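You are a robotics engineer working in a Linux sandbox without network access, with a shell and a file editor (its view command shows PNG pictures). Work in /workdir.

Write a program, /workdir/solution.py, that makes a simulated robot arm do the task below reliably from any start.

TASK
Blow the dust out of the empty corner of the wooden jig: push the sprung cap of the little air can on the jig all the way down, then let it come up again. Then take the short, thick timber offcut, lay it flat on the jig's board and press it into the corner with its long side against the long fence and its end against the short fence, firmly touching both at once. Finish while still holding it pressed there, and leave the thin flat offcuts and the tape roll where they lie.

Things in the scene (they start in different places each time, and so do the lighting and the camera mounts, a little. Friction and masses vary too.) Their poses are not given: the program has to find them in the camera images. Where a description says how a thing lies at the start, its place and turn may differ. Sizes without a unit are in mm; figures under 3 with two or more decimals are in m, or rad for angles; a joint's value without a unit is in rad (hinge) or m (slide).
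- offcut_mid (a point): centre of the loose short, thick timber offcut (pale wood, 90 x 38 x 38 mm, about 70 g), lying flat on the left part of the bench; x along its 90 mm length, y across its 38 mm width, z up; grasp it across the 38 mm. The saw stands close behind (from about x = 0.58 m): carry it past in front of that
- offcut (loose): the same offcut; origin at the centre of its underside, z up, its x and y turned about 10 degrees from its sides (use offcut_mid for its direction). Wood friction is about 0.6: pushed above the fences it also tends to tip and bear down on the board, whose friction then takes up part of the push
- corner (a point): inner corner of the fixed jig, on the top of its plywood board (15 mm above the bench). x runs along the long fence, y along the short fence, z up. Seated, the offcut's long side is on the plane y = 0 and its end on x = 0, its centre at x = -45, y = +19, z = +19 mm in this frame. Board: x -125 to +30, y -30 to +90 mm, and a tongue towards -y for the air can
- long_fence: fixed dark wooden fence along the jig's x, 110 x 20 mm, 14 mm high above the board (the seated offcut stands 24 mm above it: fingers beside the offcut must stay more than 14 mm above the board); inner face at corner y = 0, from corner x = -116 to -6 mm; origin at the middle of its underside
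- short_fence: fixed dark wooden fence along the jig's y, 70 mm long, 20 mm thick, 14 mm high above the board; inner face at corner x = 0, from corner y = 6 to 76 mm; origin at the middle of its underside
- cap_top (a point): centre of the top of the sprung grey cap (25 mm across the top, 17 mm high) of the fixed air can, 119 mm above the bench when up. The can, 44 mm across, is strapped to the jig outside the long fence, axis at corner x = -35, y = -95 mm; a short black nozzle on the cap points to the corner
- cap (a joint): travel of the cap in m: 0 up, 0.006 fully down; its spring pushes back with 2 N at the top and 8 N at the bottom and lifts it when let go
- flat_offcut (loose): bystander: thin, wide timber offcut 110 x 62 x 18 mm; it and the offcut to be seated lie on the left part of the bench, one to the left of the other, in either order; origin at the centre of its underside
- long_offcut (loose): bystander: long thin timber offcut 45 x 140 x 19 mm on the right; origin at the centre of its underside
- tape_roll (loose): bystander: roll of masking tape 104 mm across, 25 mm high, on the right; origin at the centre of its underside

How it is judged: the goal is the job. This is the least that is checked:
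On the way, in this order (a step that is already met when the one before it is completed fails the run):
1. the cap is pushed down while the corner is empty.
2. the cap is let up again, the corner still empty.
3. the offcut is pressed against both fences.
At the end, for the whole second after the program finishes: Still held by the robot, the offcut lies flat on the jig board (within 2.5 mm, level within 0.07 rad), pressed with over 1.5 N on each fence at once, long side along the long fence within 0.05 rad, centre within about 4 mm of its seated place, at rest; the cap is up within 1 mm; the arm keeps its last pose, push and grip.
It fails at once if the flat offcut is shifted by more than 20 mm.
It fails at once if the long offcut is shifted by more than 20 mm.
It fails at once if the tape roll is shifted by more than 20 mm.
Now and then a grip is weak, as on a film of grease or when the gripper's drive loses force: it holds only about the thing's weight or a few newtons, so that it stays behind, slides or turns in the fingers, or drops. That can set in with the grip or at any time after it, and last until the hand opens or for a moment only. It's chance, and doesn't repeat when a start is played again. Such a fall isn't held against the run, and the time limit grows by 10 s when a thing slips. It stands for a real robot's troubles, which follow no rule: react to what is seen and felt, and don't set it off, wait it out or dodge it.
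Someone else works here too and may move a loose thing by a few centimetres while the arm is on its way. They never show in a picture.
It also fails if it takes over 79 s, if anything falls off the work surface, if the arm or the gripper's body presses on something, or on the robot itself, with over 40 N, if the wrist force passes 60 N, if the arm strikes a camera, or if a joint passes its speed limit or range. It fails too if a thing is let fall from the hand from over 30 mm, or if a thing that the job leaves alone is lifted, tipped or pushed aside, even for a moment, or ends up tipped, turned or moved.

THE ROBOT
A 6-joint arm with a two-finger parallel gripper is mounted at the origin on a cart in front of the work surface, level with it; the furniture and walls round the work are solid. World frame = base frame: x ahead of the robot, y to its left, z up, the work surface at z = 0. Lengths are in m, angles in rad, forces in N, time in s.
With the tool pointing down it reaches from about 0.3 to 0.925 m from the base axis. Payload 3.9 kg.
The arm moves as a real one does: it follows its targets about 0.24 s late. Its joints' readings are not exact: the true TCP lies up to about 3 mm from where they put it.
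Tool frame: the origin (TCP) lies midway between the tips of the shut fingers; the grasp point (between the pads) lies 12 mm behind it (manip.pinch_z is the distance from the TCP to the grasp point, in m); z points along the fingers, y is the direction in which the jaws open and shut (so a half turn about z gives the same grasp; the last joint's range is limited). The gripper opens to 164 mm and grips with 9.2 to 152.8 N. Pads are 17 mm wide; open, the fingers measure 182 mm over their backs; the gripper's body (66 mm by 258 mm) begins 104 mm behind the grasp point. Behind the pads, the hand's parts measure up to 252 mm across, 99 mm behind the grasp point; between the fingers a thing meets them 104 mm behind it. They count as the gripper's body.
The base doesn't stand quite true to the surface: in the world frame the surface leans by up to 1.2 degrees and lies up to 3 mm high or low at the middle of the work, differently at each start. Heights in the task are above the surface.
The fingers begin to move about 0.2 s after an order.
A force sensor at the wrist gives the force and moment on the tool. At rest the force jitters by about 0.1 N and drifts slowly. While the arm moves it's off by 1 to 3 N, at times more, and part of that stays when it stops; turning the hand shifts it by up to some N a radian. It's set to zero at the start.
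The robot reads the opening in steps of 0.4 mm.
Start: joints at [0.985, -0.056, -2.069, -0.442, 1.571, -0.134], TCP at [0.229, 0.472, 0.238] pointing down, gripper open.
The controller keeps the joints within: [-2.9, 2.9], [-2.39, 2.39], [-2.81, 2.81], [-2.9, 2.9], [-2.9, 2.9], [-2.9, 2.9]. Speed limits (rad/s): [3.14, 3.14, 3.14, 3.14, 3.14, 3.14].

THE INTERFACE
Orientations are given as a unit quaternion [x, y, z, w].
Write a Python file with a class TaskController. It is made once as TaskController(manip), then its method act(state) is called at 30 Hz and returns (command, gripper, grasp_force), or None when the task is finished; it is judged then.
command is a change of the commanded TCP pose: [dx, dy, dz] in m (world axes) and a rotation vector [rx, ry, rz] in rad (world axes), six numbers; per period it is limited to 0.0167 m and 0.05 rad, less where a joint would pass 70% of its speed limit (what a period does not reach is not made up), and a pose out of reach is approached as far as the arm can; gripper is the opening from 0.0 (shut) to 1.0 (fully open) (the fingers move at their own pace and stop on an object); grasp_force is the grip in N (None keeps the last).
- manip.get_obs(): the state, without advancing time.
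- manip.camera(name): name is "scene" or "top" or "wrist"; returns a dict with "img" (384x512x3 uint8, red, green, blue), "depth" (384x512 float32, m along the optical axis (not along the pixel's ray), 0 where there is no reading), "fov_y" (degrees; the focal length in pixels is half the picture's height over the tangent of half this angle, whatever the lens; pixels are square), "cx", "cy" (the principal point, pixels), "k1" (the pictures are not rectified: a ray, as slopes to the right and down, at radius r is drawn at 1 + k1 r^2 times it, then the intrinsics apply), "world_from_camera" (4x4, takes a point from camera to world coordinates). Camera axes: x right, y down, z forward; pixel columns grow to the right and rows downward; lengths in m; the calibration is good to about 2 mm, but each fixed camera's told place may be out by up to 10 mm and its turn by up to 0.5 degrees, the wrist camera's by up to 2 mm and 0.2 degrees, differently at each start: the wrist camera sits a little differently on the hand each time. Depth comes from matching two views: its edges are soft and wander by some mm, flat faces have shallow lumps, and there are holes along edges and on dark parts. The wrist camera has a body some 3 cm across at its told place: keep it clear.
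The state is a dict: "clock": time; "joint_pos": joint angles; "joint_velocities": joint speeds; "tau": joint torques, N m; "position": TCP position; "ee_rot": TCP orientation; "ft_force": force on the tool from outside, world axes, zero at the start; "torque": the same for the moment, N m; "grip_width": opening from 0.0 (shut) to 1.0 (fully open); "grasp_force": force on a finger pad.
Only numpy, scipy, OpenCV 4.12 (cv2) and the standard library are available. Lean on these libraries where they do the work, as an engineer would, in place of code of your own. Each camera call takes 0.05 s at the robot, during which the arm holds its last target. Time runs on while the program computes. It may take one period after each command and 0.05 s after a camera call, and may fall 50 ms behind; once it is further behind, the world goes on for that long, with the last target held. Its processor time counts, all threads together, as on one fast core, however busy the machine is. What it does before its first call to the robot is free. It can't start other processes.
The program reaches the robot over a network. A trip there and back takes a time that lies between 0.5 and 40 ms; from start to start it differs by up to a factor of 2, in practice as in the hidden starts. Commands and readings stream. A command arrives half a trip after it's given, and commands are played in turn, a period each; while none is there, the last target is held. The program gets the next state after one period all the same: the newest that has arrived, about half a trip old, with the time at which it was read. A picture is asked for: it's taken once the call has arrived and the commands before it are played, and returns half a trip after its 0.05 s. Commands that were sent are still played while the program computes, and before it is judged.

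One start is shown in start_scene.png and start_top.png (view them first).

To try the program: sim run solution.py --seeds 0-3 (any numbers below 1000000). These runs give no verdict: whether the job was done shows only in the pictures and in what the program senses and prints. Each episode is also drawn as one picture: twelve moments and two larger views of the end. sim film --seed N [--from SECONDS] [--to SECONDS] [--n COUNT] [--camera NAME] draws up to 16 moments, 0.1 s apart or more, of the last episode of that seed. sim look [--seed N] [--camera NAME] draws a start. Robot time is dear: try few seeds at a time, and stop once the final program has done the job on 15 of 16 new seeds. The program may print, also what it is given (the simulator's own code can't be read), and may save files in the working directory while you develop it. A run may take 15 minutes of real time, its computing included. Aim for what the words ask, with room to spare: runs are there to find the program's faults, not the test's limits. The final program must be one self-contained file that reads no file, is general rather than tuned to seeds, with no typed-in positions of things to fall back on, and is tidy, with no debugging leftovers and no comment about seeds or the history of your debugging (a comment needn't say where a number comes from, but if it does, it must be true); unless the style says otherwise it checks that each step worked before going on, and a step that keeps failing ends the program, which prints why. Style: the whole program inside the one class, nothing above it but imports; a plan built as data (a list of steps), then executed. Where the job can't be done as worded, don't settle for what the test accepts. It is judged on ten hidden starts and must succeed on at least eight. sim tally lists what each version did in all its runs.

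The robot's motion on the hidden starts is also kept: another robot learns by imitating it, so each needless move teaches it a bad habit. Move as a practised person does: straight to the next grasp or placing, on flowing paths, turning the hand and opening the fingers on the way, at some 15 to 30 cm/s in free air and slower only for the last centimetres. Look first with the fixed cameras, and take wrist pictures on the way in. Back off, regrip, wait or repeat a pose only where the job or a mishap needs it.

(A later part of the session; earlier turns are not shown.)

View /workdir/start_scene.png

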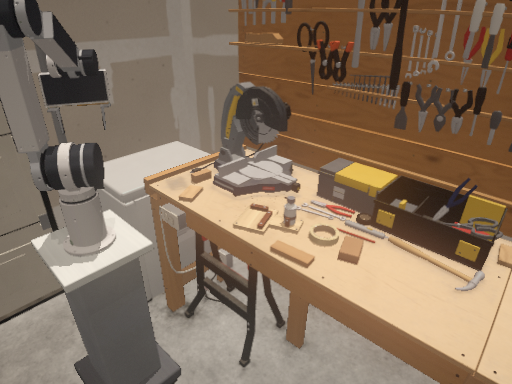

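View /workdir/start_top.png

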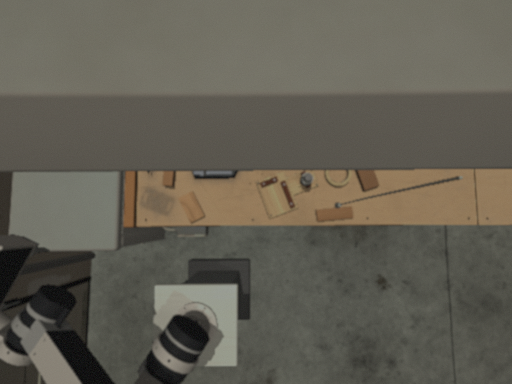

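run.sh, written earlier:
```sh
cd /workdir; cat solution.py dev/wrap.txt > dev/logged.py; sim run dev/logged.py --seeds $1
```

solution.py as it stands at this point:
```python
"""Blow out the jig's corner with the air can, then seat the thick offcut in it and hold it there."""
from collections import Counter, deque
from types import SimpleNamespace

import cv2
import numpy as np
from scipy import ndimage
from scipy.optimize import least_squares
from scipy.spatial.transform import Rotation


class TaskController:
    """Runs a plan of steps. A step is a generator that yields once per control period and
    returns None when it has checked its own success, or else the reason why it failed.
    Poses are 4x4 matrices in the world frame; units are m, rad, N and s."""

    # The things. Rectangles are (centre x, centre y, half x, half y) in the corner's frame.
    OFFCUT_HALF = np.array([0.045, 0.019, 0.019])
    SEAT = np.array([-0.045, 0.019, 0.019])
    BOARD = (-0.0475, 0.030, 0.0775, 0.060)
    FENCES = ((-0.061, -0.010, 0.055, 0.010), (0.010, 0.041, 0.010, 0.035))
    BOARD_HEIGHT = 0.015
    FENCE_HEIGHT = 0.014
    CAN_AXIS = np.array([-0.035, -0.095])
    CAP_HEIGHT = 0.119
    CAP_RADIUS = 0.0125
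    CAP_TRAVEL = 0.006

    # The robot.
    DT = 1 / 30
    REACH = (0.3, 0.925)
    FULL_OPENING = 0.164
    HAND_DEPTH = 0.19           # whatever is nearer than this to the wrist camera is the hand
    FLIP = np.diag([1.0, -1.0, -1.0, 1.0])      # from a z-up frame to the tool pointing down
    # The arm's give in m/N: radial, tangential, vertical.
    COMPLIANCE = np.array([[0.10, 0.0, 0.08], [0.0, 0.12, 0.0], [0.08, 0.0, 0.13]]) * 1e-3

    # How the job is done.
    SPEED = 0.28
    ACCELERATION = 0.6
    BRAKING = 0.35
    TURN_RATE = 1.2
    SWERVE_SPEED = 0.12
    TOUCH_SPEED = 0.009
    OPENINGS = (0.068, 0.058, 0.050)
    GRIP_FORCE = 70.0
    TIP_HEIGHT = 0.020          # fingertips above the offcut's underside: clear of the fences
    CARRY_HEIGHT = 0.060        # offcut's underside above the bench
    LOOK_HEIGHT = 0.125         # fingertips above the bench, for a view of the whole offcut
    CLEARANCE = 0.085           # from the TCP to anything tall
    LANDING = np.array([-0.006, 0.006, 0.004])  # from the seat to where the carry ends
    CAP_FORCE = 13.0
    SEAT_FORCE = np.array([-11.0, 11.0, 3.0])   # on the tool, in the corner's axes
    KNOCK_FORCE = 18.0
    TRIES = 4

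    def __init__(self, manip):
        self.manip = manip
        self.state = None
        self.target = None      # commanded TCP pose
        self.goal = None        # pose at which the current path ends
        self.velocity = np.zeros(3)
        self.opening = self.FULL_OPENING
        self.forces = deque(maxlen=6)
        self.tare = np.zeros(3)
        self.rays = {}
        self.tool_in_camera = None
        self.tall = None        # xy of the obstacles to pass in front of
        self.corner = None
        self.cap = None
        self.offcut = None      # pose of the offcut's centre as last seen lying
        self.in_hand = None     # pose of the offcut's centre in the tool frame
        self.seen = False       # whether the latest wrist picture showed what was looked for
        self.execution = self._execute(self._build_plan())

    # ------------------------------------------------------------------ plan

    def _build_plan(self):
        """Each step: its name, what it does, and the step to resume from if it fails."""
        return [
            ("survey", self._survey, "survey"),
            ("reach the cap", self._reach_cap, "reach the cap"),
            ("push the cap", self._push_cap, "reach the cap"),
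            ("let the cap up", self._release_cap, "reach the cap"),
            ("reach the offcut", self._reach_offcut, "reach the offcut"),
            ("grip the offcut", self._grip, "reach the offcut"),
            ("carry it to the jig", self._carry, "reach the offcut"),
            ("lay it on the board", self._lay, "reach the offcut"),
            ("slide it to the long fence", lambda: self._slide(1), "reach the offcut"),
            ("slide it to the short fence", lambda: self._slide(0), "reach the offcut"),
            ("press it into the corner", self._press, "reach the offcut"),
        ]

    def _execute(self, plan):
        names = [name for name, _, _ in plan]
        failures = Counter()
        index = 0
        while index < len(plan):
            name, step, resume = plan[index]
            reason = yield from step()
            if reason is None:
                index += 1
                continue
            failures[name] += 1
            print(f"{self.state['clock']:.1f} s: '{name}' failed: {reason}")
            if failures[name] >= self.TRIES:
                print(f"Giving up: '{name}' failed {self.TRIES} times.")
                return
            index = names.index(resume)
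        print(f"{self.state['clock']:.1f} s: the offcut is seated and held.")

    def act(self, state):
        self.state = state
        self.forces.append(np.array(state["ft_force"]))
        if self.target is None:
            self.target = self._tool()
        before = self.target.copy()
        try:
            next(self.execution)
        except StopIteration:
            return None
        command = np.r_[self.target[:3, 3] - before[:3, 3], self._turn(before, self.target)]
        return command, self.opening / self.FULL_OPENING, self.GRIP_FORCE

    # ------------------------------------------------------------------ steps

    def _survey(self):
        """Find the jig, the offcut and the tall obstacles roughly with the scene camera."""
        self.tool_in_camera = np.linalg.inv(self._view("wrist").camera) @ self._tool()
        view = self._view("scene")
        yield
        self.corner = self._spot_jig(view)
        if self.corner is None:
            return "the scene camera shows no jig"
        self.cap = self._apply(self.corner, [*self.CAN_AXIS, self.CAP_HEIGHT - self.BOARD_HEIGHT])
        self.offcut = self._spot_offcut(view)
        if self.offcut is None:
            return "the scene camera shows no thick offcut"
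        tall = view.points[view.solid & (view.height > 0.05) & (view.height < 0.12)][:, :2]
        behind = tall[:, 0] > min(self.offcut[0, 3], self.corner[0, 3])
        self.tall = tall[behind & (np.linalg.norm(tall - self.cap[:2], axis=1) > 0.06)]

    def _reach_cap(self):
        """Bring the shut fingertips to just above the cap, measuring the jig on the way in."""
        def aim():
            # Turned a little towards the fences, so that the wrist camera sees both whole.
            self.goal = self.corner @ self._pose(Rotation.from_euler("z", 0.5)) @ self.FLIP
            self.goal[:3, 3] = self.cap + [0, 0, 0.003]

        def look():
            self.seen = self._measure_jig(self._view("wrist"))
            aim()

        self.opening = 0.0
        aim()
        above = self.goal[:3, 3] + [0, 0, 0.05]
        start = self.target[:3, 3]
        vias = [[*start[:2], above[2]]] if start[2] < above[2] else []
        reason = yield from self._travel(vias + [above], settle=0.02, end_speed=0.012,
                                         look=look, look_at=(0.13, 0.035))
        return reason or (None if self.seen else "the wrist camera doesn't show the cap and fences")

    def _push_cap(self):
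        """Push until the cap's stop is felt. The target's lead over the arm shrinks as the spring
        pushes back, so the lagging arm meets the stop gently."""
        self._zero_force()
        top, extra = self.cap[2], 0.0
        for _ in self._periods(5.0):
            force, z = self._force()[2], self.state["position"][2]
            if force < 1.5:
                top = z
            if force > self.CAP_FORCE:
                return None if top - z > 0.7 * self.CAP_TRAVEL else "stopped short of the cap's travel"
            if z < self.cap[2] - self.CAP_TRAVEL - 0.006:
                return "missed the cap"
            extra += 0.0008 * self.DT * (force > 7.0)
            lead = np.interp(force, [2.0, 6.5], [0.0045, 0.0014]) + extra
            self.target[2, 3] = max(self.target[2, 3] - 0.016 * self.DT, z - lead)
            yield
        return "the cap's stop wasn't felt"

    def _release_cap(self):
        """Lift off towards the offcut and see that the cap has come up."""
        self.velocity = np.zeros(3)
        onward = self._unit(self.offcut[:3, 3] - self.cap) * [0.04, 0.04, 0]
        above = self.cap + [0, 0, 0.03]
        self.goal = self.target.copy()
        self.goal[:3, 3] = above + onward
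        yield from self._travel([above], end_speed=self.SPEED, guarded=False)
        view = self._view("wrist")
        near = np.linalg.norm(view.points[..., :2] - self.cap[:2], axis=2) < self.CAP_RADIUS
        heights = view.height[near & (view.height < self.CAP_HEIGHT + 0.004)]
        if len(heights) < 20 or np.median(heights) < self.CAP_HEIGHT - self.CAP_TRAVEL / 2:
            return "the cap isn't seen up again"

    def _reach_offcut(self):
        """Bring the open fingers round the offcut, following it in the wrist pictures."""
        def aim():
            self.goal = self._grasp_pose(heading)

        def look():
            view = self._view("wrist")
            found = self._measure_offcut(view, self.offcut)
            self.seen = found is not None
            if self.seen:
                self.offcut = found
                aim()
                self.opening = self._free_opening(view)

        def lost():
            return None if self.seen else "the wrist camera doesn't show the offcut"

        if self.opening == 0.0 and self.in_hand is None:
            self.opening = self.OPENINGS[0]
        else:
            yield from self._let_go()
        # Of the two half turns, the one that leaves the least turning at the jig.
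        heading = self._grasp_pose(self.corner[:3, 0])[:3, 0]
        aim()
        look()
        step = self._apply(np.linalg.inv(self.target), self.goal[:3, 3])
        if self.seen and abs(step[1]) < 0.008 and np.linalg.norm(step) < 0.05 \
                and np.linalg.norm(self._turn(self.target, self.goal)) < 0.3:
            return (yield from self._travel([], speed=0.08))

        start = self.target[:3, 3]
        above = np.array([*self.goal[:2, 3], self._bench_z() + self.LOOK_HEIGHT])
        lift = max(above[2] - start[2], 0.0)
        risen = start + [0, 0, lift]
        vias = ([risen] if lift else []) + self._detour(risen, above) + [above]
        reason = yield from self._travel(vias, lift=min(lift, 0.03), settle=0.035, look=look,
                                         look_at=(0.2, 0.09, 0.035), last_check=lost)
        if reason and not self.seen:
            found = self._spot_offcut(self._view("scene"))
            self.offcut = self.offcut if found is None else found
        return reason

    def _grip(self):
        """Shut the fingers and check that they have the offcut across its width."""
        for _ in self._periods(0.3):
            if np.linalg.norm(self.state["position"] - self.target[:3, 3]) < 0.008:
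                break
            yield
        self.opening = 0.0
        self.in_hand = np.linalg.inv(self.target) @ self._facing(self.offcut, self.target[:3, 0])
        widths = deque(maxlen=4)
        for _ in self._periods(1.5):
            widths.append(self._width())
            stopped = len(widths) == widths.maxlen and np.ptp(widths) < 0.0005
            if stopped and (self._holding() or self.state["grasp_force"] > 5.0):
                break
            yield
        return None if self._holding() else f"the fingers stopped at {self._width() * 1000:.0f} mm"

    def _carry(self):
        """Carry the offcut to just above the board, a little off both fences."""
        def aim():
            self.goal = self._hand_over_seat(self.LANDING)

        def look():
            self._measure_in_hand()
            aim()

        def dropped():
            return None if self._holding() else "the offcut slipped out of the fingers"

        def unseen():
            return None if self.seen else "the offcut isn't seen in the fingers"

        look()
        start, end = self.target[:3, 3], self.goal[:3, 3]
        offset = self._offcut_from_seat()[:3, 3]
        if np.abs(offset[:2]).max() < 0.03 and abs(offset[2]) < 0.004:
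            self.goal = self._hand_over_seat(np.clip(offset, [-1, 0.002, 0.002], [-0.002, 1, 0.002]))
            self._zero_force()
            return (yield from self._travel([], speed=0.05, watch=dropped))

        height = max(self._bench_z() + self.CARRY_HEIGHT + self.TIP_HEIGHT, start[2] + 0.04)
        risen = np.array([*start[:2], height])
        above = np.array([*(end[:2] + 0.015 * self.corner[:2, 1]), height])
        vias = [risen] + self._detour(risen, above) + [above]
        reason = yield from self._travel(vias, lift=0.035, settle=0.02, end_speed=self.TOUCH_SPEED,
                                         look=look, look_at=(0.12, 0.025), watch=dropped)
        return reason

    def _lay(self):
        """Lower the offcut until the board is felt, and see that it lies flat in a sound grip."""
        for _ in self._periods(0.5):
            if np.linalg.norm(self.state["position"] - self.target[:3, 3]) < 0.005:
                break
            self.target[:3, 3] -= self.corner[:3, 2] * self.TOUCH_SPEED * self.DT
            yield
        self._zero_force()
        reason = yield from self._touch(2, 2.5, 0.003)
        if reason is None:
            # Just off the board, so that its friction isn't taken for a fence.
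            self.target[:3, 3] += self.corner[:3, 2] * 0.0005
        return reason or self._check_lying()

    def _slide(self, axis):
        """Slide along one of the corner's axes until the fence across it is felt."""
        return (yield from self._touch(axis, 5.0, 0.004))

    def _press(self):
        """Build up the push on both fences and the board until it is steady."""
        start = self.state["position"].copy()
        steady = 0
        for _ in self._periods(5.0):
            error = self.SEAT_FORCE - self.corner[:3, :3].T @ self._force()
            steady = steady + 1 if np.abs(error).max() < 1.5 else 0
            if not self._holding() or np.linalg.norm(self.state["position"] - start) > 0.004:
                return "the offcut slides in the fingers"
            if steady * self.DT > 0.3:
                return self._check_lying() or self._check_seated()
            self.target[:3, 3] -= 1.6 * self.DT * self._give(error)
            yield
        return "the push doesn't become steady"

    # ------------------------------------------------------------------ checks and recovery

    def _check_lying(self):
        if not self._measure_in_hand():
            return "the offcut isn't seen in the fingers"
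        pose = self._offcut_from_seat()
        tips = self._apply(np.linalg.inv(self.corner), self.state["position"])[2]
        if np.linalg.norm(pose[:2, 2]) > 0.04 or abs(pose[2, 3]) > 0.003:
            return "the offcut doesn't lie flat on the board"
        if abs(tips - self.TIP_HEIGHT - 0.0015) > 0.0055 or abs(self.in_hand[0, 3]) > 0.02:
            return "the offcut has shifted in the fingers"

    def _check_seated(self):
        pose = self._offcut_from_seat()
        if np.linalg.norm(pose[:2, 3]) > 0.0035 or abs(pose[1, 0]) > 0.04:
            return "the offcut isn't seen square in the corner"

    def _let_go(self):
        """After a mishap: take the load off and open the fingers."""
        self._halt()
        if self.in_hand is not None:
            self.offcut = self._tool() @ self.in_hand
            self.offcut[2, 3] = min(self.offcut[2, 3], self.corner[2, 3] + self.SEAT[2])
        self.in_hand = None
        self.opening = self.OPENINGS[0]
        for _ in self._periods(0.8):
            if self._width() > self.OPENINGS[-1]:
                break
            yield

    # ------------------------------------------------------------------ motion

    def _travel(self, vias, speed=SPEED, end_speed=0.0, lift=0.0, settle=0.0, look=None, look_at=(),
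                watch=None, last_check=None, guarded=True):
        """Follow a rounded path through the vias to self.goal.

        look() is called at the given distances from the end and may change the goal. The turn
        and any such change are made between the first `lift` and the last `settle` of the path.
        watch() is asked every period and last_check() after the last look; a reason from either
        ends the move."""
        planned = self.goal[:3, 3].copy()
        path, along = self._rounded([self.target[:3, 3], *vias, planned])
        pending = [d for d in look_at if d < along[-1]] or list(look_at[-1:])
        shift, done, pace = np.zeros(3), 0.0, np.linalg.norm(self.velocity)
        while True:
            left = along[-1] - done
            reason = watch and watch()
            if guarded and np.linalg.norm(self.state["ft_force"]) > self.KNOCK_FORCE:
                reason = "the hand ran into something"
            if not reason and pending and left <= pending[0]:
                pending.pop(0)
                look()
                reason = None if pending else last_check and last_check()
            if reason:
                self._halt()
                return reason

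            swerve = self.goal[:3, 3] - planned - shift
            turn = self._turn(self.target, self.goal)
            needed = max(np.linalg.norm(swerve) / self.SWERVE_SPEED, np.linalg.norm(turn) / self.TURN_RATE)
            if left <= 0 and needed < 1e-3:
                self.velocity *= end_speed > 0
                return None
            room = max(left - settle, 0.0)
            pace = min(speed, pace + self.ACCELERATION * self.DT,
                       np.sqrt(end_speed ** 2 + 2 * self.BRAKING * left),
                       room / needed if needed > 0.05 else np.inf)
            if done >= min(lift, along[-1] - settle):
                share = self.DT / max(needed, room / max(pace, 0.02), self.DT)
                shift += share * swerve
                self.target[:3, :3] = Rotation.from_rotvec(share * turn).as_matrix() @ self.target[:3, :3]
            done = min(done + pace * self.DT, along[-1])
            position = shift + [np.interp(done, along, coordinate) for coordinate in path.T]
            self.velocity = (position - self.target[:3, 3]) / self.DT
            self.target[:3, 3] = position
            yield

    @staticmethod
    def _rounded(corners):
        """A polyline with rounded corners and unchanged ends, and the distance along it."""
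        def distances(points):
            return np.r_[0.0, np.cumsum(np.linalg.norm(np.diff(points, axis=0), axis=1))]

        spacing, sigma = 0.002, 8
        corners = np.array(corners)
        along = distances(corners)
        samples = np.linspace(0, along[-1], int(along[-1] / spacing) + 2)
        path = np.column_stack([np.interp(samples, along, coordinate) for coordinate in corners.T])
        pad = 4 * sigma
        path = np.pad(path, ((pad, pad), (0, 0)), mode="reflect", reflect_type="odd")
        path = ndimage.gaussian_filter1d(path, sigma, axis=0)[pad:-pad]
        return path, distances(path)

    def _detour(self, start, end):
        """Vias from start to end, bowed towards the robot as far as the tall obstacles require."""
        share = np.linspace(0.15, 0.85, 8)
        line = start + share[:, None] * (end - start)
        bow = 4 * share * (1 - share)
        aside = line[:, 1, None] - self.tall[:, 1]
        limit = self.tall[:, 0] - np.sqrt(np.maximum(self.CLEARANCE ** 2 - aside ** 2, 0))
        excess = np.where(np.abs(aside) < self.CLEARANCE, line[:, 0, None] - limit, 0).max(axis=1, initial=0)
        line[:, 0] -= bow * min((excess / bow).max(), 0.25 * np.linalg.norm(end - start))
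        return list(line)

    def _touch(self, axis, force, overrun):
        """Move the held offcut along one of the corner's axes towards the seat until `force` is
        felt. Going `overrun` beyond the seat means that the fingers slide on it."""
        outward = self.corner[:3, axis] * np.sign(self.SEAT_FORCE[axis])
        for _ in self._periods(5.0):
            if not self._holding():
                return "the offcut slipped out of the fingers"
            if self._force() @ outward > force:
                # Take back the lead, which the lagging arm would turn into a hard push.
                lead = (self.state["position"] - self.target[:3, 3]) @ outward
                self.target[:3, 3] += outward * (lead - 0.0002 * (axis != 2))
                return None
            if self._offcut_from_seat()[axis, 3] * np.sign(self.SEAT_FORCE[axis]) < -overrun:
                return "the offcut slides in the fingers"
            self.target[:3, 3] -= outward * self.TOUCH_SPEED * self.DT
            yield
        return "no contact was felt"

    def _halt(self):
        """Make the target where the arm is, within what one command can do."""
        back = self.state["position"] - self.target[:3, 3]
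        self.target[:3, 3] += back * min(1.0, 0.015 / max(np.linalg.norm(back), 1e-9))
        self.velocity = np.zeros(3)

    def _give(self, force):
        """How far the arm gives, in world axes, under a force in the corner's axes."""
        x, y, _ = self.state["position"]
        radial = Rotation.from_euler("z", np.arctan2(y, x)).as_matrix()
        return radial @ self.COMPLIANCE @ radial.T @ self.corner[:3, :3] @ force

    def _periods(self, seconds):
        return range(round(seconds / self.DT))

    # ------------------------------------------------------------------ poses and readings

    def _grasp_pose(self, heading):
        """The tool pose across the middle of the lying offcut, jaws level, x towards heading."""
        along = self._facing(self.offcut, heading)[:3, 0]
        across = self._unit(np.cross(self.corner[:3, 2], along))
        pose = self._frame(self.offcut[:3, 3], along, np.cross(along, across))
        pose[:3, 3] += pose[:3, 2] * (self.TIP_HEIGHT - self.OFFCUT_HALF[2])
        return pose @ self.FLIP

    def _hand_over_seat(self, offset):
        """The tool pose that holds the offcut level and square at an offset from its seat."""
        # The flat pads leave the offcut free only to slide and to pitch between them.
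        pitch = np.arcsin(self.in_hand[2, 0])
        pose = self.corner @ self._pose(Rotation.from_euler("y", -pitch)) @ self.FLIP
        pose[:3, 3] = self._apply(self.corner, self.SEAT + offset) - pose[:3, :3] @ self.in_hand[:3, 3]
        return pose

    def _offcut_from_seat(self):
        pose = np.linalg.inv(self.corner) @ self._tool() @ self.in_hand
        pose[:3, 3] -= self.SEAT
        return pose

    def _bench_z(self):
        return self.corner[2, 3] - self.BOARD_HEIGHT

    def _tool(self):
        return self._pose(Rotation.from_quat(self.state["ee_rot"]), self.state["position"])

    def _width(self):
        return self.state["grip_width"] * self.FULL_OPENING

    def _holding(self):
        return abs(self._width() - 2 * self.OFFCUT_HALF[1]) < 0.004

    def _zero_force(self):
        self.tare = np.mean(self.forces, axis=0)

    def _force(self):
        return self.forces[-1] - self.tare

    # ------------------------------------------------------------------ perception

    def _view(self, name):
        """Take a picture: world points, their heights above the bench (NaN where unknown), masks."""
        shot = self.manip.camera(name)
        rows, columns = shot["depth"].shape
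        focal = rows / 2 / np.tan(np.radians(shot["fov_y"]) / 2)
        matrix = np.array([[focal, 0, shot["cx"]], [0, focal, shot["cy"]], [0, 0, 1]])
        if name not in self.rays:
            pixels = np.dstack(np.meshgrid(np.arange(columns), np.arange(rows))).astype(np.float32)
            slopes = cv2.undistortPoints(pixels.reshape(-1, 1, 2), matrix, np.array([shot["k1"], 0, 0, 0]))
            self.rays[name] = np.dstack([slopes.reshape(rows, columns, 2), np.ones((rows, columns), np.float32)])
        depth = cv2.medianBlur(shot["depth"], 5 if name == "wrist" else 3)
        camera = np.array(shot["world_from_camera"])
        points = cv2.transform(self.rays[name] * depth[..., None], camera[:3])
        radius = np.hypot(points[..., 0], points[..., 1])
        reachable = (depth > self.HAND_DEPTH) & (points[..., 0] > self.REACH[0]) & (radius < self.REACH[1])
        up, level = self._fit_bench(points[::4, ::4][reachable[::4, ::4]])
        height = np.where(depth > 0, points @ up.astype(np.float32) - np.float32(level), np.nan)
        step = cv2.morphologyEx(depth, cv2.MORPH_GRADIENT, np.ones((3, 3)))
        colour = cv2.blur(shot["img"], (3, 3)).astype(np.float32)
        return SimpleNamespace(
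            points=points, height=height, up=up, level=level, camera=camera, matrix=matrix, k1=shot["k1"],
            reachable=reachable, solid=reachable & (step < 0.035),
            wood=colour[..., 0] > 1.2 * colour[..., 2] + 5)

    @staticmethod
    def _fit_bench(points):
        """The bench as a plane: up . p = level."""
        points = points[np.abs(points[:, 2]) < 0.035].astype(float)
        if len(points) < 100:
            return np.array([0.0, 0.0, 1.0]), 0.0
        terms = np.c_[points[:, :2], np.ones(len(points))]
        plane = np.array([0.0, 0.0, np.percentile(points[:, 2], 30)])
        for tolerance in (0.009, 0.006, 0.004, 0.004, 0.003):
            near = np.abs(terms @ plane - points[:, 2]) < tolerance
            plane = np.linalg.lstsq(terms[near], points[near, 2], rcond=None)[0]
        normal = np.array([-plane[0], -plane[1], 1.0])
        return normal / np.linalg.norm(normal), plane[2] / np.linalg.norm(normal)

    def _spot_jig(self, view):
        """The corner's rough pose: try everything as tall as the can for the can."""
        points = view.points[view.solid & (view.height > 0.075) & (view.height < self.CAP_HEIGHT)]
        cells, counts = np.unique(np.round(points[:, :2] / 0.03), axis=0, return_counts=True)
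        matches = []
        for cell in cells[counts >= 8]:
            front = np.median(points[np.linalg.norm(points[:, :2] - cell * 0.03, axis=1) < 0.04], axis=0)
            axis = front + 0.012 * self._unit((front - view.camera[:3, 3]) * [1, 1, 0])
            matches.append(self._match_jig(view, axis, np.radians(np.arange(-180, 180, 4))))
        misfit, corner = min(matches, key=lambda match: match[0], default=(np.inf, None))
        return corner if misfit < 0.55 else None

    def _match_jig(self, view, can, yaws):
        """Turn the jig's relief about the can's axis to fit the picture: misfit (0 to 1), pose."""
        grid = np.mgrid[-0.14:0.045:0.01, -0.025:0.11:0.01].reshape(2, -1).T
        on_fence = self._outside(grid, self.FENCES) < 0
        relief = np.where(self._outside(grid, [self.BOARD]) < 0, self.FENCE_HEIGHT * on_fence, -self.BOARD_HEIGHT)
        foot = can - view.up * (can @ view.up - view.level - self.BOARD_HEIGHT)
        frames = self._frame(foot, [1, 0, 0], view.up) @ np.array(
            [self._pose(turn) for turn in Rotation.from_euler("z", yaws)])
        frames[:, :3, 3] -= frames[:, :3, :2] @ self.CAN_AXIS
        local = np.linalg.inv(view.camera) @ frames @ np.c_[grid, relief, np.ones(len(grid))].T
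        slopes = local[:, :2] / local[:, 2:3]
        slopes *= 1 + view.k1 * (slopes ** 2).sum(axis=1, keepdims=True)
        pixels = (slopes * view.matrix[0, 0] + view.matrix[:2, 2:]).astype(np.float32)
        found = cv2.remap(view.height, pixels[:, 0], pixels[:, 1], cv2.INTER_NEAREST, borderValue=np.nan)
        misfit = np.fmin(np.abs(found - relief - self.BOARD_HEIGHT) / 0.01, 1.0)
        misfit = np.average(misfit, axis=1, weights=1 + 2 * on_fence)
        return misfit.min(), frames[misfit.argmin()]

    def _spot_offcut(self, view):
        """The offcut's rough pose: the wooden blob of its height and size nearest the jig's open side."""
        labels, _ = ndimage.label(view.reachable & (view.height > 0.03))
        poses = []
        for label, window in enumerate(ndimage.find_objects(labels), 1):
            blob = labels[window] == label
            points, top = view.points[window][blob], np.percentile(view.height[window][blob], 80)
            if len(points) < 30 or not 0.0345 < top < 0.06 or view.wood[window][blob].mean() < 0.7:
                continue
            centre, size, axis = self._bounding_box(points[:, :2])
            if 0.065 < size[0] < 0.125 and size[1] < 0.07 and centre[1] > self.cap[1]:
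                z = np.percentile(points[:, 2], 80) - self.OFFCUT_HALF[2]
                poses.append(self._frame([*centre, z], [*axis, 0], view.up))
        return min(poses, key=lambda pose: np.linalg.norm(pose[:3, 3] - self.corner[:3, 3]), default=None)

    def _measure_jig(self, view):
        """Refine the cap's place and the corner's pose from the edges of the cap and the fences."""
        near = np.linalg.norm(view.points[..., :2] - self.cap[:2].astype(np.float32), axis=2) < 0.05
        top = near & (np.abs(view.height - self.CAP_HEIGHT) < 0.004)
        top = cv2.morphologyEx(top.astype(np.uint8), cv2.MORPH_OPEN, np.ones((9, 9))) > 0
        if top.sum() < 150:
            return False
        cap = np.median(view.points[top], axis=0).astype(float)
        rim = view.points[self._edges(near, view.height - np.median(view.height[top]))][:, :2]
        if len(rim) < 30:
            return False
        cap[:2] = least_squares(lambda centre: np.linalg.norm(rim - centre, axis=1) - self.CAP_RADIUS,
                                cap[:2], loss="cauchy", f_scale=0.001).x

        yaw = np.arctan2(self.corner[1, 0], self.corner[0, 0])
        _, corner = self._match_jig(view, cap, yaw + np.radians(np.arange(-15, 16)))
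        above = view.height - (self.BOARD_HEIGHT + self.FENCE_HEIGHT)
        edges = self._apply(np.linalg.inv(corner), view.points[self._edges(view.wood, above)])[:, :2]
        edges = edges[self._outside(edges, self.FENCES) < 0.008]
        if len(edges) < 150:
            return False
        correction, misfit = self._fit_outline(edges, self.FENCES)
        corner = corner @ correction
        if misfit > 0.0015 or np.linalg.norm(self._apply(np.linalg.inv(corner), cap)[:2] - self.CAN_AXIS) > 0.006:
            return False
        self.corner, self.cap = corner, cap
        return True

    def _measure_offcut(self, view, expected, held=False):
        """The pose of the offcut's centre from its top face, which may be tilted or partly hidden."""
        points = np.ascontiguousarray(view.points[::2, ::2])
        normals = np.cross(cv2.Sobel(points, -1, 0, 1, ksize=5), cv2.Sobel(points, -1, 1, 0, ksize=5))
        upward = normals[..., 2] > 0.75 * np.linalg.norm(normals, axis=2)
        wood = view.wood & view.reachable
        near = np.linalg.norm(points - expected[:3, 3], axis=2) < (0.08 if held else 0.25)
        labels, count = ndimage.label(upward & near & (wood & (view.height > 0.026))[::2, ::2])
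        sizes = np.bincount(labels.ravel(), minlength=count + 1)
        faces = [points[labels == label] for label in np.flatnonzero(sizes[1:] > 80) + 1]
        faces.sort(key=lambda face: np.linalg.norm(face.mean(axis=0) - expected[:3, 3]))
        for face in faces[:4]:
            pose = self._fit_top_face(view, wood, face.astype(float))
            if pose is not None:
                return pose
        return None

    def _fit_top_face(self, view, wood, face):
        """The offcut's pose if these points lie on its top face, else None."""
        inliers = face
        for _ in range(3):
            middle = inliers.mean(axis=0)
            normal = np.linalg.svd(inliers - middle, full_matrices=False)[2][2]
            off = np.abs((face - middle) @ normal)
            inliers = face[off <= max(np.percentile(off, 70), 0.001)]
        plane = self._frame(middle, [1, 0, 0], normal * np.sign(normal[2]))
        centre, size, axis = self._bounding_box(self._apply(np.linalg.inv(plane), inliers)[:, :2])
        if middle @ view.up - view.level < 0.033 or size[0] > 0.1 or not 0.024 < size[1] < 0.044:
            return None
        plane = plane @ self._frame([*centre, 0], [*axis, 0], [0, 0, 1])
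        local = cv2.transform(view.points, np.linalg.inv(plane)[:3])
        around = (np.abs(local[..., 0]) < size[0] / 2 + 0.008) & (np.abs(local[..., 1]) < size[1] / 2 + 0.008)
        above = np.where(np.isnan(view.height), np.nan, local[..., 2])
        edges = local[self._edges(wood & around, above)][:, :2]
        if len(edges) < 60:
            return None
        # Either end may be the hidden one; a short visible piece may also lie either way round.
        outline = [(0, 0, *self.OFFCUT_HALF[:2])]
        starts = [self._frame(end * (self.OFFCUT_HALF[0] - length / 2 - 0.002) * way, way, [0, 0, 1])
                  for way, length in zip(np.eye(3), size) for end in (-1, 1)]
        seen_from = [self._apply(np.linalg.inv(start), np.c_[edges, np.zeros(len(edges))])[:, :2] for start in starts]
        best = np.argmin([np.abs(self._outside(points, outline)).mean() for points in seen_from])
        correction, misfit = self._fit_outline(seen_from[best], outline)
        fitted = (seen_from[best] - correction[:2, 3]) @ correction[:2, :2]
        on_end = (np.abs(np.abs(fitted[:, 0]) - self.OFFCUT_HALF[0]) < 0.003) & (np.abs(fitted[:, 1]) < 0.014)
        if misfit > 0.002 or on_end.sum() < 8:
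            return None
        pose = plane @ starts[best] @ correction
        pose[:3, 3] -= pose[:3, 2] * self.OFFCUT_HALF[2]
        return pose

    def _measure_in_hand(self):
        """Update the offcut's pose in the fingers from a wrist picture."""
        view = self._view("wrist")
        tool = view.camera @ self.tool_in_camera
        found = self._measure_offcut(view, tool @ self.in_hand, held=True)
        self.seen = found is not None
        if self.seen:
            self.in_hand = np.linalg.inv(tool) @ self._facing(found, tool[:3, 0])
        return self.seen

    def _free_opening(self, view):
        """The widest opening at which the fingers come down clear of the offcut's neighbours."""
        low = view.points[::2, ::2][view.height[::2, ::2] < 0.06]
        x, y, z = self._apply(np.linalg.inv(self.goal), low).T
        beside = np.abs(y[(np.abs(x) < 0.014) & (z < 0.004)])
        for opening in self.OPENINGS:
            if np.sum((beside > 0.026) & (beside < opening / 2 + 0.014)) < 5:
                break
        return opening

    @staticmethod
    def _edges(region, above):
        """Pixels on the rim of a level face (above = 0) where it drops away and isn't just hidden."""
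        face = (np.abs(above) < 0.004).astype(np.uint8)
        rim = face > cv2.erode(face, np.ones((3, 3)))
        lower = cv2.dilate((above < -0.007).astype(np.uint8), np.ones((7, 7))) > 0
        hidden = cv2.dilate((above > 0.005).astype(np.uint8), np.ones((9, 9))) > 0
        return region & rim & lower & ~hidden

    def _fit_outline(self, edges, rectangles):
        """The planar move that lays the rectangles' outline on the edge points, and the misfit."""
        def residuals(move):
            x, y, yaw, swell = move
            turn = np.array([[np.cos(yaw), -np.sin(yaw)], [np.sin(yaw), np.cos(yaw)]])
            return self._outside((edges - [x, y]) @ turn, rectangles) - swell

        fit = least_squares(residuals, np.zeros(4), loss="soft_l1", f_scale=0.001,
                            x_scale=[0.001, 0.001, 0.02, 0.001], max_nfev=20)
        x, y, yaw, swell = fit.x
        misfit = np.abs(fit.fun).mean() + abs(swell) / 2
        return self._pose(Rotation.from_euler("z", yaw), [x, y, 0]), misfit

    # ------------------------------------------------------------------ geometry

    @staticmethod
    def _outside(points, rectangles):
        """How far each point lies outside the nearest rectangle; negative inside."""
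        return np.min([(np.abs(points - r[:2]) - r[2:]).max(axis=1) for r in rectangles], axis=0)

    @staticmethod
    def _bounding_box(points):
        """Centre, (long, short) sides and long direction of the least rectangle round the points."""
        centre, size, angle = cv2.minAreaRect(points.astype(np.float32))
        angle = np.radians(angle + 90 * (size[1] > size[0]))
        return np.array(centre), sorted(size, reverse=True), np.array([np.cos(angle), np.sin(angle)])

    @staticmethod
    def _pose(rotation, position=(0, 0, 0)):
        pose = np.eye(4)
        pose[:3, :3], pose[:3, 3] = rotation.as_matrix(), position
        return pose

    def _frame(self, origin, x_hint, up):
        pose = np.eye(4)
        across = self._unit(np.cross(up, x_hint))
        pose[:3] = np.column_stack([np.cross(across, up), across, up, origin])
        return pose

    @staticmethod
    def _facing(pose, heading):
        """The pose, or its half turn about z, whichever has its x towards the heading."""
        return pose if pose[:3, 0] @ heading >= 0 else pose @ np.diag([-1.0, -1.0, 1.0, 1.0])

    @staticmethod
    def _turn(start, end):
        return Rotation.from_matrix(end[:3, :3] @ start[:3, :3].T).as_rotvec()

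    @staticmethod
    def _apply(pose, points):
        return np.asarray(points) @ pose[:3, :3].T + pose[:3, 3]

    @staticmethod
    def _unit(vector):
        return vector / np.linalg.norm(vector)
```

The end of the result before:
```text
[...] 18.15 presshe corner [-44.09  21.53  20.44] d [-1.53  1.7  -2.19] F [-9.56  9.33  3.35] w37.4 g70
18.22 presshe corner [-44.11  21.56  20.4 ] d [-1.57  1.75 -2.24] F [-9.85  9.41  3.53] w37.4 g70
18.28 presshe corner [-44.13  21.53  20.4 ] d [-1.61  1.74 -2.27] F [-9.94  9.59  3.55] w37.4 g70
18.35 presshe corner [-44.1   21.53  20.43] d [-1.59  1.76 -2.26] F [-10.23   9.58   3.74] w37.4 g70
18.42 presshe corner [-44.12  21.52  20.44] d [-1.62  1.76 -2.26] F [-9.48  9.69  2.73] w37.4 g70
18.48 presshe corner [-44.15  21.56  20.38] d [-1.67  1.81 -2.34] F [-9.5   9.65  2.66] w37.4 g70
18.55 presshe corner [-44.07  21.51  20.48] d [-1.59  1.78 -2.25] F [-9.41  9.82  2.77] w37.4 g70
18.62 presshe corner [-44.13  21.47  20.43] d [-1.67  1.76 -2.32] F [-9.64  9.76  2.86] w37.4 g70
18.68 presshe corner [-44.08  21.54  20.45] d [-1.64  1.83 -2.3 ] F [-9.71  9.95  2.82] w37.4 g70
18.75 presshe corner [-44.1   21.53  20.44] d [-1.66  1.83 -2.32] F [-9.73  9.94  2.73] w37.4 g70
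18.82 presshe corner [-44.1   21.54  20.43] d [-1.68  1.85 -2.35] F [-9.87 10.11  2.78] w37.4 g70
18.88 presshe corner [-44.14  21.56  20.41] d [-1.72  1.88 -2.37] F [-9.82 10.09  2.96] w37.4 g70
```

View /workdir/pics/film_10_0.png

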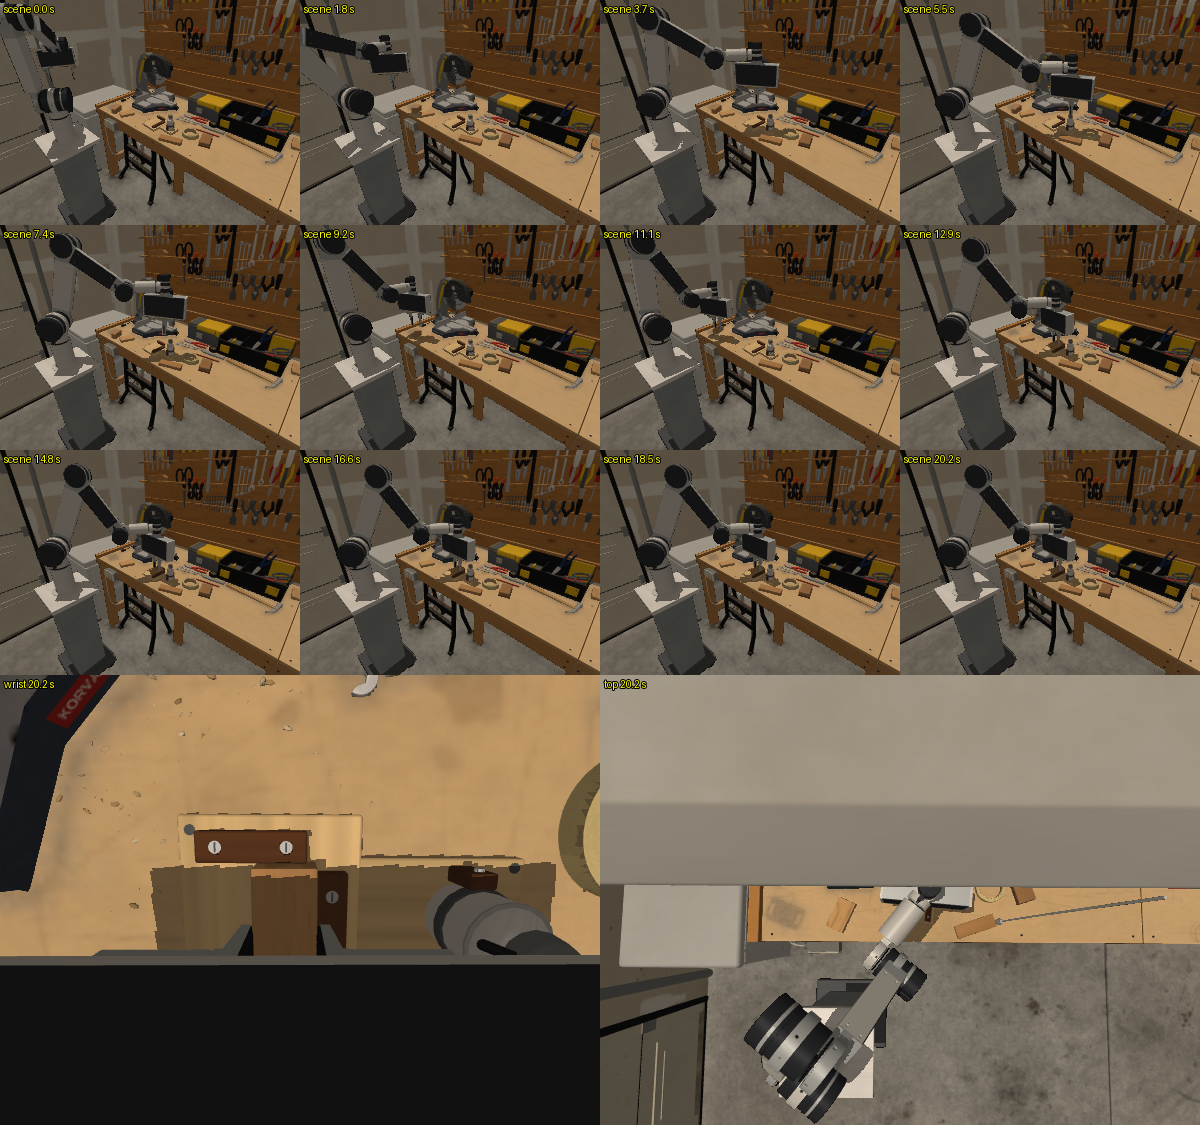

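```bash
cd /workdir; python3 - <<'E'
s=open('solution.py').read()
a=s.index("    # ------------------------------------------------------------------ plan")
b=s.index("    def act(self, state):")
s=s[:a]+'''    # ------------------------------------------------------------------ plan

    def _build_plan(self):
        """Each step: its name, what it does and, should it fail, what to do first and where to resume."""
        cap_again = (None, "reach the cap")
        regrip = (self._let_go, "reach the offcut")
        return [
            ("survey", self._survey, (None, "survey")),
            ("reach the cap", self._reach_cap, cap_again),
            ("push the cap", self._push_cap, cap_again),
            ("let the cap up", self._release_cap, cap_again),
            ("reach the offcut", self._reach_offcut, (self._search, "reach the offcut")),
            ("grip the offcut", self._grip, regrip),
            ("carry it to the jig", self._carry, regrip),
            ("lay it on the board", self._lay, regrip),
            ("slide it to the long fence", lambda: self._touch(axis=1, force=5.0), regrip),
            ("slide it to the short fence", lambda: self._touch(axis=0, force=5.0), regrip),
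            ("press it into the corner", self._press, regrip),
        ]

    def _execute(self, plan):
        names = [name for name, _, _ in plan]
        failures = Counter()
        index = 0
        while index < len(plan):
            name, step, (recover, resume) = plan[index]
            reason = yield from step()
            if reason is None:
                index += 1
                continue
            failures[name] += 1
            print(f"{self.state['clock']:.1f} s: '{name}' failed: {reason}")
            if failures[name] >= self.TRIES:
                print(f"Giving up: '{name}' failed {self.TRIES} times.")
                return
            if recover:
                yield from recover()
            index = names.index(resume)
        print(f"{self.state['clock']:.1f} s: the offcut is seated and held.")

'''+s[b:]
a=s.index("    def _reach_cap(self):")
b=s.index("    # ------------------------------------------------------------------ motion")
s=s[:a]+'''    def _reach_cap(self):
        """Bring the shut fingertips to just above the cap, measuring the jig on the way in."""
        def aim():
            # Turned a little towards the fences, so that the wrist camera sees both whole.
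            self.goal = self.corner @ self._pose(Rotation.from_euler("z", 0.5)) @ self.FLIP
            self.goal[:3, 3] = self.cap + [0, 0, 0.006]

        def look():
            self.seen |= self._measure_jig(self._view("wrist"))
            aim()

        def unseen():
            return None if self.seen else "the wrist camera doesn't show the cap and the fences"

        self.opening, self.seen = 0.0, False
        aim()
        above = self.goal[:3, 3] + [0, 0, 0.045]
        risen, lift = self._rise_to(above[2])
        return (yield from self._travel([risen, above], lift=lift, settle=0.02, end_speed=self.CAP_SPEED,
                                        look=look, look_at=(0.13, 0.035), last_check=unseen))

    def _push_cap(self):
        """Push until the cap's stop is felt. The target's lead over the arm shrinks as the spring
        pushes back, so the lagging arm meets the stop gently."""
        yield from self._creep_down(self.CAP_SPEED)
        top, extra = self.cap[2], 0.0
        for _ in self._periods(5.0):
            force, z = self._force()[2], self.state["position"][2]
            if force > self.CAP_FORCE:
                self.target[2, 3] = z - 0.0009
                yield from self._periods(self.BLOW_TIME)
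                return None if top - z > 0.6 * self.CAP_TRAVEL else "stopped short of the cap's travel"
            if z < self.cap[2] - 2 * self.CAP_TRAVEL:
                return "missed the cap"
            self.target[2, 3] -= self.CAP_SPEED * self.DT
            if force < 1.5:
                top = z
            else:
                extra += 0.0006 * self.DT * (force > 7.0)
                lead = np.interp(force, [2.0, 6.5], [0.0045, 0.0014]) + extra
                self.target[2, 3] = max(self.target[2, 3], z - lead)
            yield
        return "the cap's stop wasn't felt"

    def _release_cap(self):
        """Lift off towards the offcut and see that the cap has come up."""
        above = self.cap + [0, 0, 0.035]
        self.goal = self.target.copy()
        self.goal[:3, 3] = above + self._unit(self.offcut[:3, 3] - self.cap) * [0.055, 0.055, 0]
        reason = yield from self._travel([above], lift=0.04, end_speed=self.SPEED)
        view = self._view("wrist")
        near = np.linalg.norm(view.points[..., :2] - self.cap[:2], axis=2) < self.CAP_RADIUS
        heights = view.height[near & (view.height < self.CAP_HEIGHT + 0.004)]
        if len(heights) < 20 or np.percentile(heights, 70) < self.CAP_HEIGHT - self.CAP_TRAVEL / 2:
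            return "the cap isn't seen up again"
        self.seen = False
        return reason

    def _reach_offcut(self):
        """Bring the open fingers round the offcut, following it in the wrist pictures."""
        def look():
            view = self._look_for_offcut()
            if self.seen:
                self.goal = self._grasp_pose(heading)
                self.opening = self._free_opening(view)

        def unseen():
            return None if self.seen else "the wrist camera doesn't show the offcut"

        # Of the two half turns, the one that leaves the least turning for the carry.
        heading = self._grasp_pose(self.corner[:3, 0])[:3, 0]
        self.goal = self._grasp_pose(heading)
        self.opening = self.opening or self.OPENINGS[0]
        step = self._apply(np.linalg.inv(self.target), self.goal[:3, 3])
        between_fingers = abs(step[0]) < 0.04 and abs(step[1]) < 0.008 and step[2] < 0.025
        if self.seen and between_fingers and np.linalg.norm(self._turn(self.target, self.goal)) < 0.3:
            return (yield from self._travel([], speed=0.08))

        # High enough to see the whole offcut, or just clear of it if it is in sight already.
        height = self.goal[2, 3] + 0.06 if self.seen else self._bench_z() + self.LOOK_HEIGHT
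        above = np.array([*self.goal[:2, 3], height])
        risen, lift = self._rise_to(height)
        return (yield from self._travel([risen, *self._detour(risen, above), above], lift=lift, settle=0.035,
                                        look=look, look_at=(0.22, 0.1, 0.035), last_check=unseen))

    def _grip(self):
        """Shut the fingers and check that they have the offcut across its width."""
        self.opening = 0.0
        self.in_hand = np.linalg.inv(self.target) @ self._facing(self.offcut, self.target[:3, 0])
        widths = deque(maxlen=3)
        for _ in self._periods(1.5):
            widths.append(self._width())
            stopped = len(widths) == widths.maxlen and np.ptp(widths) < 0.0005
            if stopped and (self._holding() or self.state["grasp_force"] > 5.0):
                break
            yield
        if not self._holding():
            return f"the fingers stopped at {self._width() * 1000:.0f} mm"
        if not self._measure_in_hand() or abs(self.in_hand[0, 3]) > 0.012:
            return "the offcut isn't seen centred in the fingers"

    def _carry(self):
        """Carry the offcut to just above the board, a little off both fences."""
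        def look():
            self._measure_in_hand()
            self.goal = self._hand_over_seat(self.LANDING)

        def dropped():
            return None if self._width() > self.LOST_WIDTH else "the offcut slipped out of the fingers"

        pose = self._offcut_from_seat()
        if np.abs(pose[:2, 3]).max() < 0.015 and abs(pose[2, 3]) < 0.004 and abs(pose[1, 0]) < 0.08:
            # Regripped by the corner: only take the load off, so that the force can be zeroed.
            self.goal = self._hand_over_seat(0.6 * self.LANDING)
            reason = yield from self._travel([], speed=0.05, watch=dropped)
            yield from self._periods(0.4)
            return reason

        self.goal = self._hand_over_seat(self.LANDING)
        height = max(self._bench_z() + self.CARRY_HEIGHT + self.TIP_HEIGHT, self.target[2, 3] + 0.04)
        above = np.array([*(self.goal[:2, 3] + 0.01 * self.corner[:2, 1]), height])
        risen, lift = self._rise_to(height)
        return (yield from self._travel([risen, *self._detour(risen, above), above], lift=lift, settle=0.02,
                                        end_speed=self.TOUCH_SPEED, look=look, look_at=(0.13, 0.025),
                                        watch=dropped))

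    def _lay(self):
        """Lower the offcut until the board is felt, and see that it lies flat in a sound grip."""
        yield from self._creep_down(self.TOUCH_SPEED)
        reason = yield from self._touch(axis=2, force=2.5)
        if reason:
            return reason
        # Unload the board again, so that its friction isn't taken for a fence.
        self.target[2, 3] += 0.0006
        yield
        return self._check_lying()

    def _touch(self, axis, force):
        """Move the held offcut along one of the corner's axes towards the seat until `force` is felt."""
        sign = np.sign(self.SEAT_FORCE[axis])
        outward = sign * self.corner[:3, axis]
        for _ in self._periods(5.0):
            gap = sign * self._offcut_from_seat()[axis, 3]
            if self._width() < self.LOST_WIDTH:
                return "the offcut slipped out of the fingers"
            if gap < -0.0035:
                return "the offcut slides in the fingers"
            # Short of the seat, a slight force is only friction.
            if self._force() @ outward > (force if gap < 0.0025 else 2 * force):
                # Take back the lead, which the lagging arm would turn into a hard push.
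                self.target[:3, 3] += outward * ((self.state["position"] - self.target[:3, 3]) @ outward)
                return None
            self.target[:3, 3] -= outward * self.TOUCH_SPEED * self.DT
            yield
        return "no contact was felt"

    def _press(self):
        """Build up the push on both fences and the board until it is steady."""
        start = self.state["position"].copy()
        steady = 0
        for _ in self._periods(6.0):
            error = self.SEAT_FORCE - self.corner[:3, :3].T @ self._force()
            steady = steady + 1 if np.abs(error).max() < 1.8 else 0
            if not self._holding() or np.linalg.norm(self.state["position"] - start) > 0.004:
                return "the offcut slides in the fingers"
            if steady * self.DT > 0.3:
                return self._check_lying() or self._check_seated()
            self.target[:3, 3] -= self.PUSH_RATE * self.DT * self._give(error)
            yield
        return "the push doesn't become steady"

    # ------------------------------------------------------------------ checks and recovery

    def _check_lying(self):
        if not self._measure_in_hand():
            return "the offcut isn't seen in the fingers"
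        pose = self._offcut_from_seat()
        tips = self._apply(np.linalg.inv(self.corner), self.state["position"])[2]
        if np.linalg.norm(pose[:2, 2]) > 0.035 or abs(pose[2, 3]) > 0.0025:
            return "the offcut doesn't lie flat on the board"
        if not self.FENCE_HEIGHT + 0.003 < tips < self.TIP_HEIGHT + 0.007 or abs(self.in_hand[0, 3]) > 0.02:
            return "the offcut has shifted in the fingers"

    def _check_seated(self):
        pose = self._offcut_from_seat()
        if np.linalg.norm(pose[:2, 3]) > 0.0035 or abs(pose[1, 0]) > 0.04:
            return "the offcut isn't seen square in the corner"

    def _let_go(self):
        """Stop pushing, set the offcut down if it hangs in the air, open the fingers and look for it."""
        resting = self.corner[2, 3] + self.SEAT[2]
        self._halt()
        self._zero_force()
        while self._width() > self.LOST_WIDTH and self._force()[2] < 4.0 \\
                and (self._tool() @ self.in_hand)[2, 3] > resting + 0.008:
            self.target[2, 3] -= self.CAP_SPEED * self.DT
            yield
        self._halt()
        self.offcut = self._tool() @ self.in_hand
        self.offcut[2, 3] = min(self.offcut[2, 3], resting)
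        self.opening = self.OPENINGS[0]
        for _ in self._periods(0.8):
            if self._width() > self.OPENINGS[1]:
                break
            yield
        self._look_for_offcut()

    def _search(self):
        """If the wrist camera has lost the offcut, ask the scene camera."""
        yield
        if not self.seen:
            found = self._spot_offcut(self._view("scene"))
            self.offcut = self.offcut if found is None else found
        self.seen = False

'''+s[b:]
a=s.index("    def _touch(self, axis, force, overrun):")
b=s.index("    def _halt(self):")
s=s[:a]+'''    def _rise_to(self, height):
        """The via straight above the hand at no less than this height, and the rise before any turn."""
        x, y, z = self.target[:3, 3]
        return np.array([x, y, max(z, height)]), np.clip(height - z, 0.0, 0.035)

    def _creep_down(self, speed):
        """Go on down slowly until the lagging arm has slowed as well, then zero the force."""
        for _ in self._periods(0.6):
            if np.linalg.norm(self.state["position"] - self.target[:3, 3]) < 0.003 + 0.25 * speed:
                break
            self.target[2, 3] -= speed * self.DT
            yield
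        self.velocity = np.zeros(3)
        self._zero_force()

'''+s[b:]
def rep(a,b):
    global s
    assert s.count(a)==1,a
    s=s.replace(a,b)
rep("watch=None, last_check=None, guarded=True):","watch=None, last_check=None):")
rep("if guarded and np.linalg","if done > lift and np.linalg")
rep("[[0.10, 0.0, 0.08], [0.0, 0.12, 0.0], [0.08, 0.0, 0.13]]","[[0.22, 0.0, 0.19], [0.0, 0.2, 0.0], [0.19, 0.0, 0.22]]")
rep("    TOUCH_SPEED = 0.009\n","    CAP_SPEED = 0.015\n    TOUCH_SPEED = 0.007\n    BLOW_TIME = 0.2\n")
rep("    GRIP_FORCE = 70.0\n","    LOST_WIDTH = 0.028          # with the fingers this close, the offcut is gone\n    GRIP_FORCE = 70.0\n")
rep("[-0.006, 0.006, 0.004]","[-0.005, 0.005, 0.004]")
rep("    KNOCK_FORCE","    PUSH_RATE = 1.6             # share of the force error made up per second\n    KNOCK_FORCE")
rep("misfit < 0.55","misfit < 0.6")
rep('''        pose = self.corner @ self._pose(Rotation.from_euler("y", -pitch)) @ self.FLIP
''','''        # The hand leans to make up for that only as far as its body stays above the can.
        lean = np.clip(pitch, -0.25, 0.25)
        offset = offset + abs(np.sin(pitch - lean)) * np.array([-self.OFFCUT_HALF[2], 0, self.OFFCUT_HALF[0]])
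        pose = self.corner @ self._pose(Rotation.from_euler("y", -lean)) @ self.FLIP
''')
rep('''    def _measure_in_hand(self):''','''    def _look_for_offcut(self):
        """Update the lying offcut's pose from a wrist picture, and return the picture."""
        view = self._view("wrist")
        found = self._measure_offcut(view, self.offcut)
        self.seen = found is not None
        if self.seen:
            self.offcut = found
        return view

    def _measure_in_hand(self):''')
open('solution.py','w').write(s)
E
python3 - <<'E'
import sys;sys.path.insert(0,'/workdir')
from solution import *
c=TaskController(None);c.corner=np.eye(4)
c.in_hand=c.FLIP@c._pose(Rotation.from_euler('y',.2))
print((c._hand_over_seat(np.zeros(3))@c.in_hand).round(3))
E
bash dev/run.sh 1-4
```

```text
[[ 1.     0.    -0.    -0.045]
 [ 0.     1.     0.     0.019]
 [-0.     0.     1.     0.019]
 [ 0.     0.     0.     1.   ]]
seed 1: ran (19.52 s)
  peaks (forces smoothed over 0.04 s; joint_speed as a share of its limit): {'wrist_N': 20.71, 'joint_speed': 0.42}
  printed:
    18.2 s: the offcut is seated and held.
    surveysur@0.0 reachcap@0.1 pushcap@4.3 letup@6.5 reachoff@7.0 gripoff@9.8 [1 [-0.5 -0.   2.6] p0.001] carryjig@10.4 [1 [-0.7  0.1  2.6] p0.004] [1 [-0.6 -0.3  2.6] p0.003] layboa@13.0 [1 [-0.3 -0.1  2.6] p0.002] slidefen@14.0 slidefen@15.0 presscor@16.2 [1 [-0.4  0.2  2.6] p0.007]
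    seat [1.4 0.6 0.3] yaw 0.012 tilt [ 0.009 -0.008] F [-10.6   9.5   1.9]
    log 3
seed 2: ran (18.88 s)
  peaks (forces smoothed over 0.04 s; joint_speed as a share of its limit): {'wrist_N': 22.07, 'joint_speed': 0.43}; upsets: ['offcut was moved 19 mm at 8.3 s']
  printed:
    17.5 s: the offcut is seated and held.
    surveysur@0.0 reachcap@0.1 pushcap@4.3 letup@6.0 reachoff@6.5 gripoff@9.4 [1 [-0.4  1.8  2.2] p0.002] carryjig@10.0 [1 [-0.3  1.5  2.1] p0.002] [1 [-0.5  1.8  2.2] p0.003] layboa@12.7 [1 [-0.7  2.   2.2] p0.007] slidefen@13.7 slidefen@14.7 presscor@15.6 [1 [-0.5  1.7  2.2] p0.003]
    seat [-0.3  1.1  0.2] yaw -0.007 tilt [ 0.005 -0.007] F [-10.7  10.    2.8]
    log 4
seed 3: ran (19.35 s)
  peaks (forces smoothed over 0.04 s; joint_speed as a share of its limit): {'wrist_N': 19.67, 'joint_speed': 0.48}; upsets: ['offcut was moved 25 mm at 1.5 s']
  printed:
    18.0 s: the offcut is seated and held.
    surveysur@0.0 reachcap@0.1 pushcap@4.2 letup@6.5 reachoff@7.0 gripoff@9.8 [1 [-0.5  1.3  2.4] p0.002] carryjig@10.3 [1 [-0.5  1.1  2.4] p0.001] [1 [-0.8  1.4  2.4] p0.002] layboa@12.9 [1 [-0.5  1.3  2.5] p0.004] slidefen@13.9 slidefen@15.1 presscor@16.1 [1 [-0.7  1.2  2.4] p0.006]
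    seat [ 0.6 -0.   0.5] yaw 0.001 tilt [ 0.01  -0.011] F [-10.4  10.    2.4]
    log 2
seed 4: ran (19.07 s)
  peaks (forces smoothed over 0.04 s; joint_speed as a share of its limit): {'wrist_N': 20.62, 'joint_speed': 0.44}
  printed:
    17.7 s: the offcut is seated and held.
    surveysur@0.0 reachcap@0.2 pushcap@4.3 letup@6.3 reachoff@6.8 gripoff@9.6 [1 [-0.   1.3  2.5] p0.002] carryjig@10.2 [1 [-0.2  1.2  2.5] p0.003] [1 [0.1 1.  2.6] p0.001] layboa@12.7 [1 [-0.1  0.9  2.5] p0.005] slidefen@13.6 slidefen@14.8 presscor@15.9 [1 [0.  0.7 2.5] p0.006]
    seat [0.8 0.4 1.2] yaw -0.012 tilt [ 0.008 -0.009] F [-11.2  10.3   3.5]
    log 1
seed 1 drawn, picture: /workdir/pics/film_14_1.png
seed 2 drawn, picture: /workdir/pics/film_14_2.png
seed 3 drawn, picture: /workdir/pics/film_14_3.png
seed 4 drawn, picture: /workdir/pics/film_14_4.png
4 run
```

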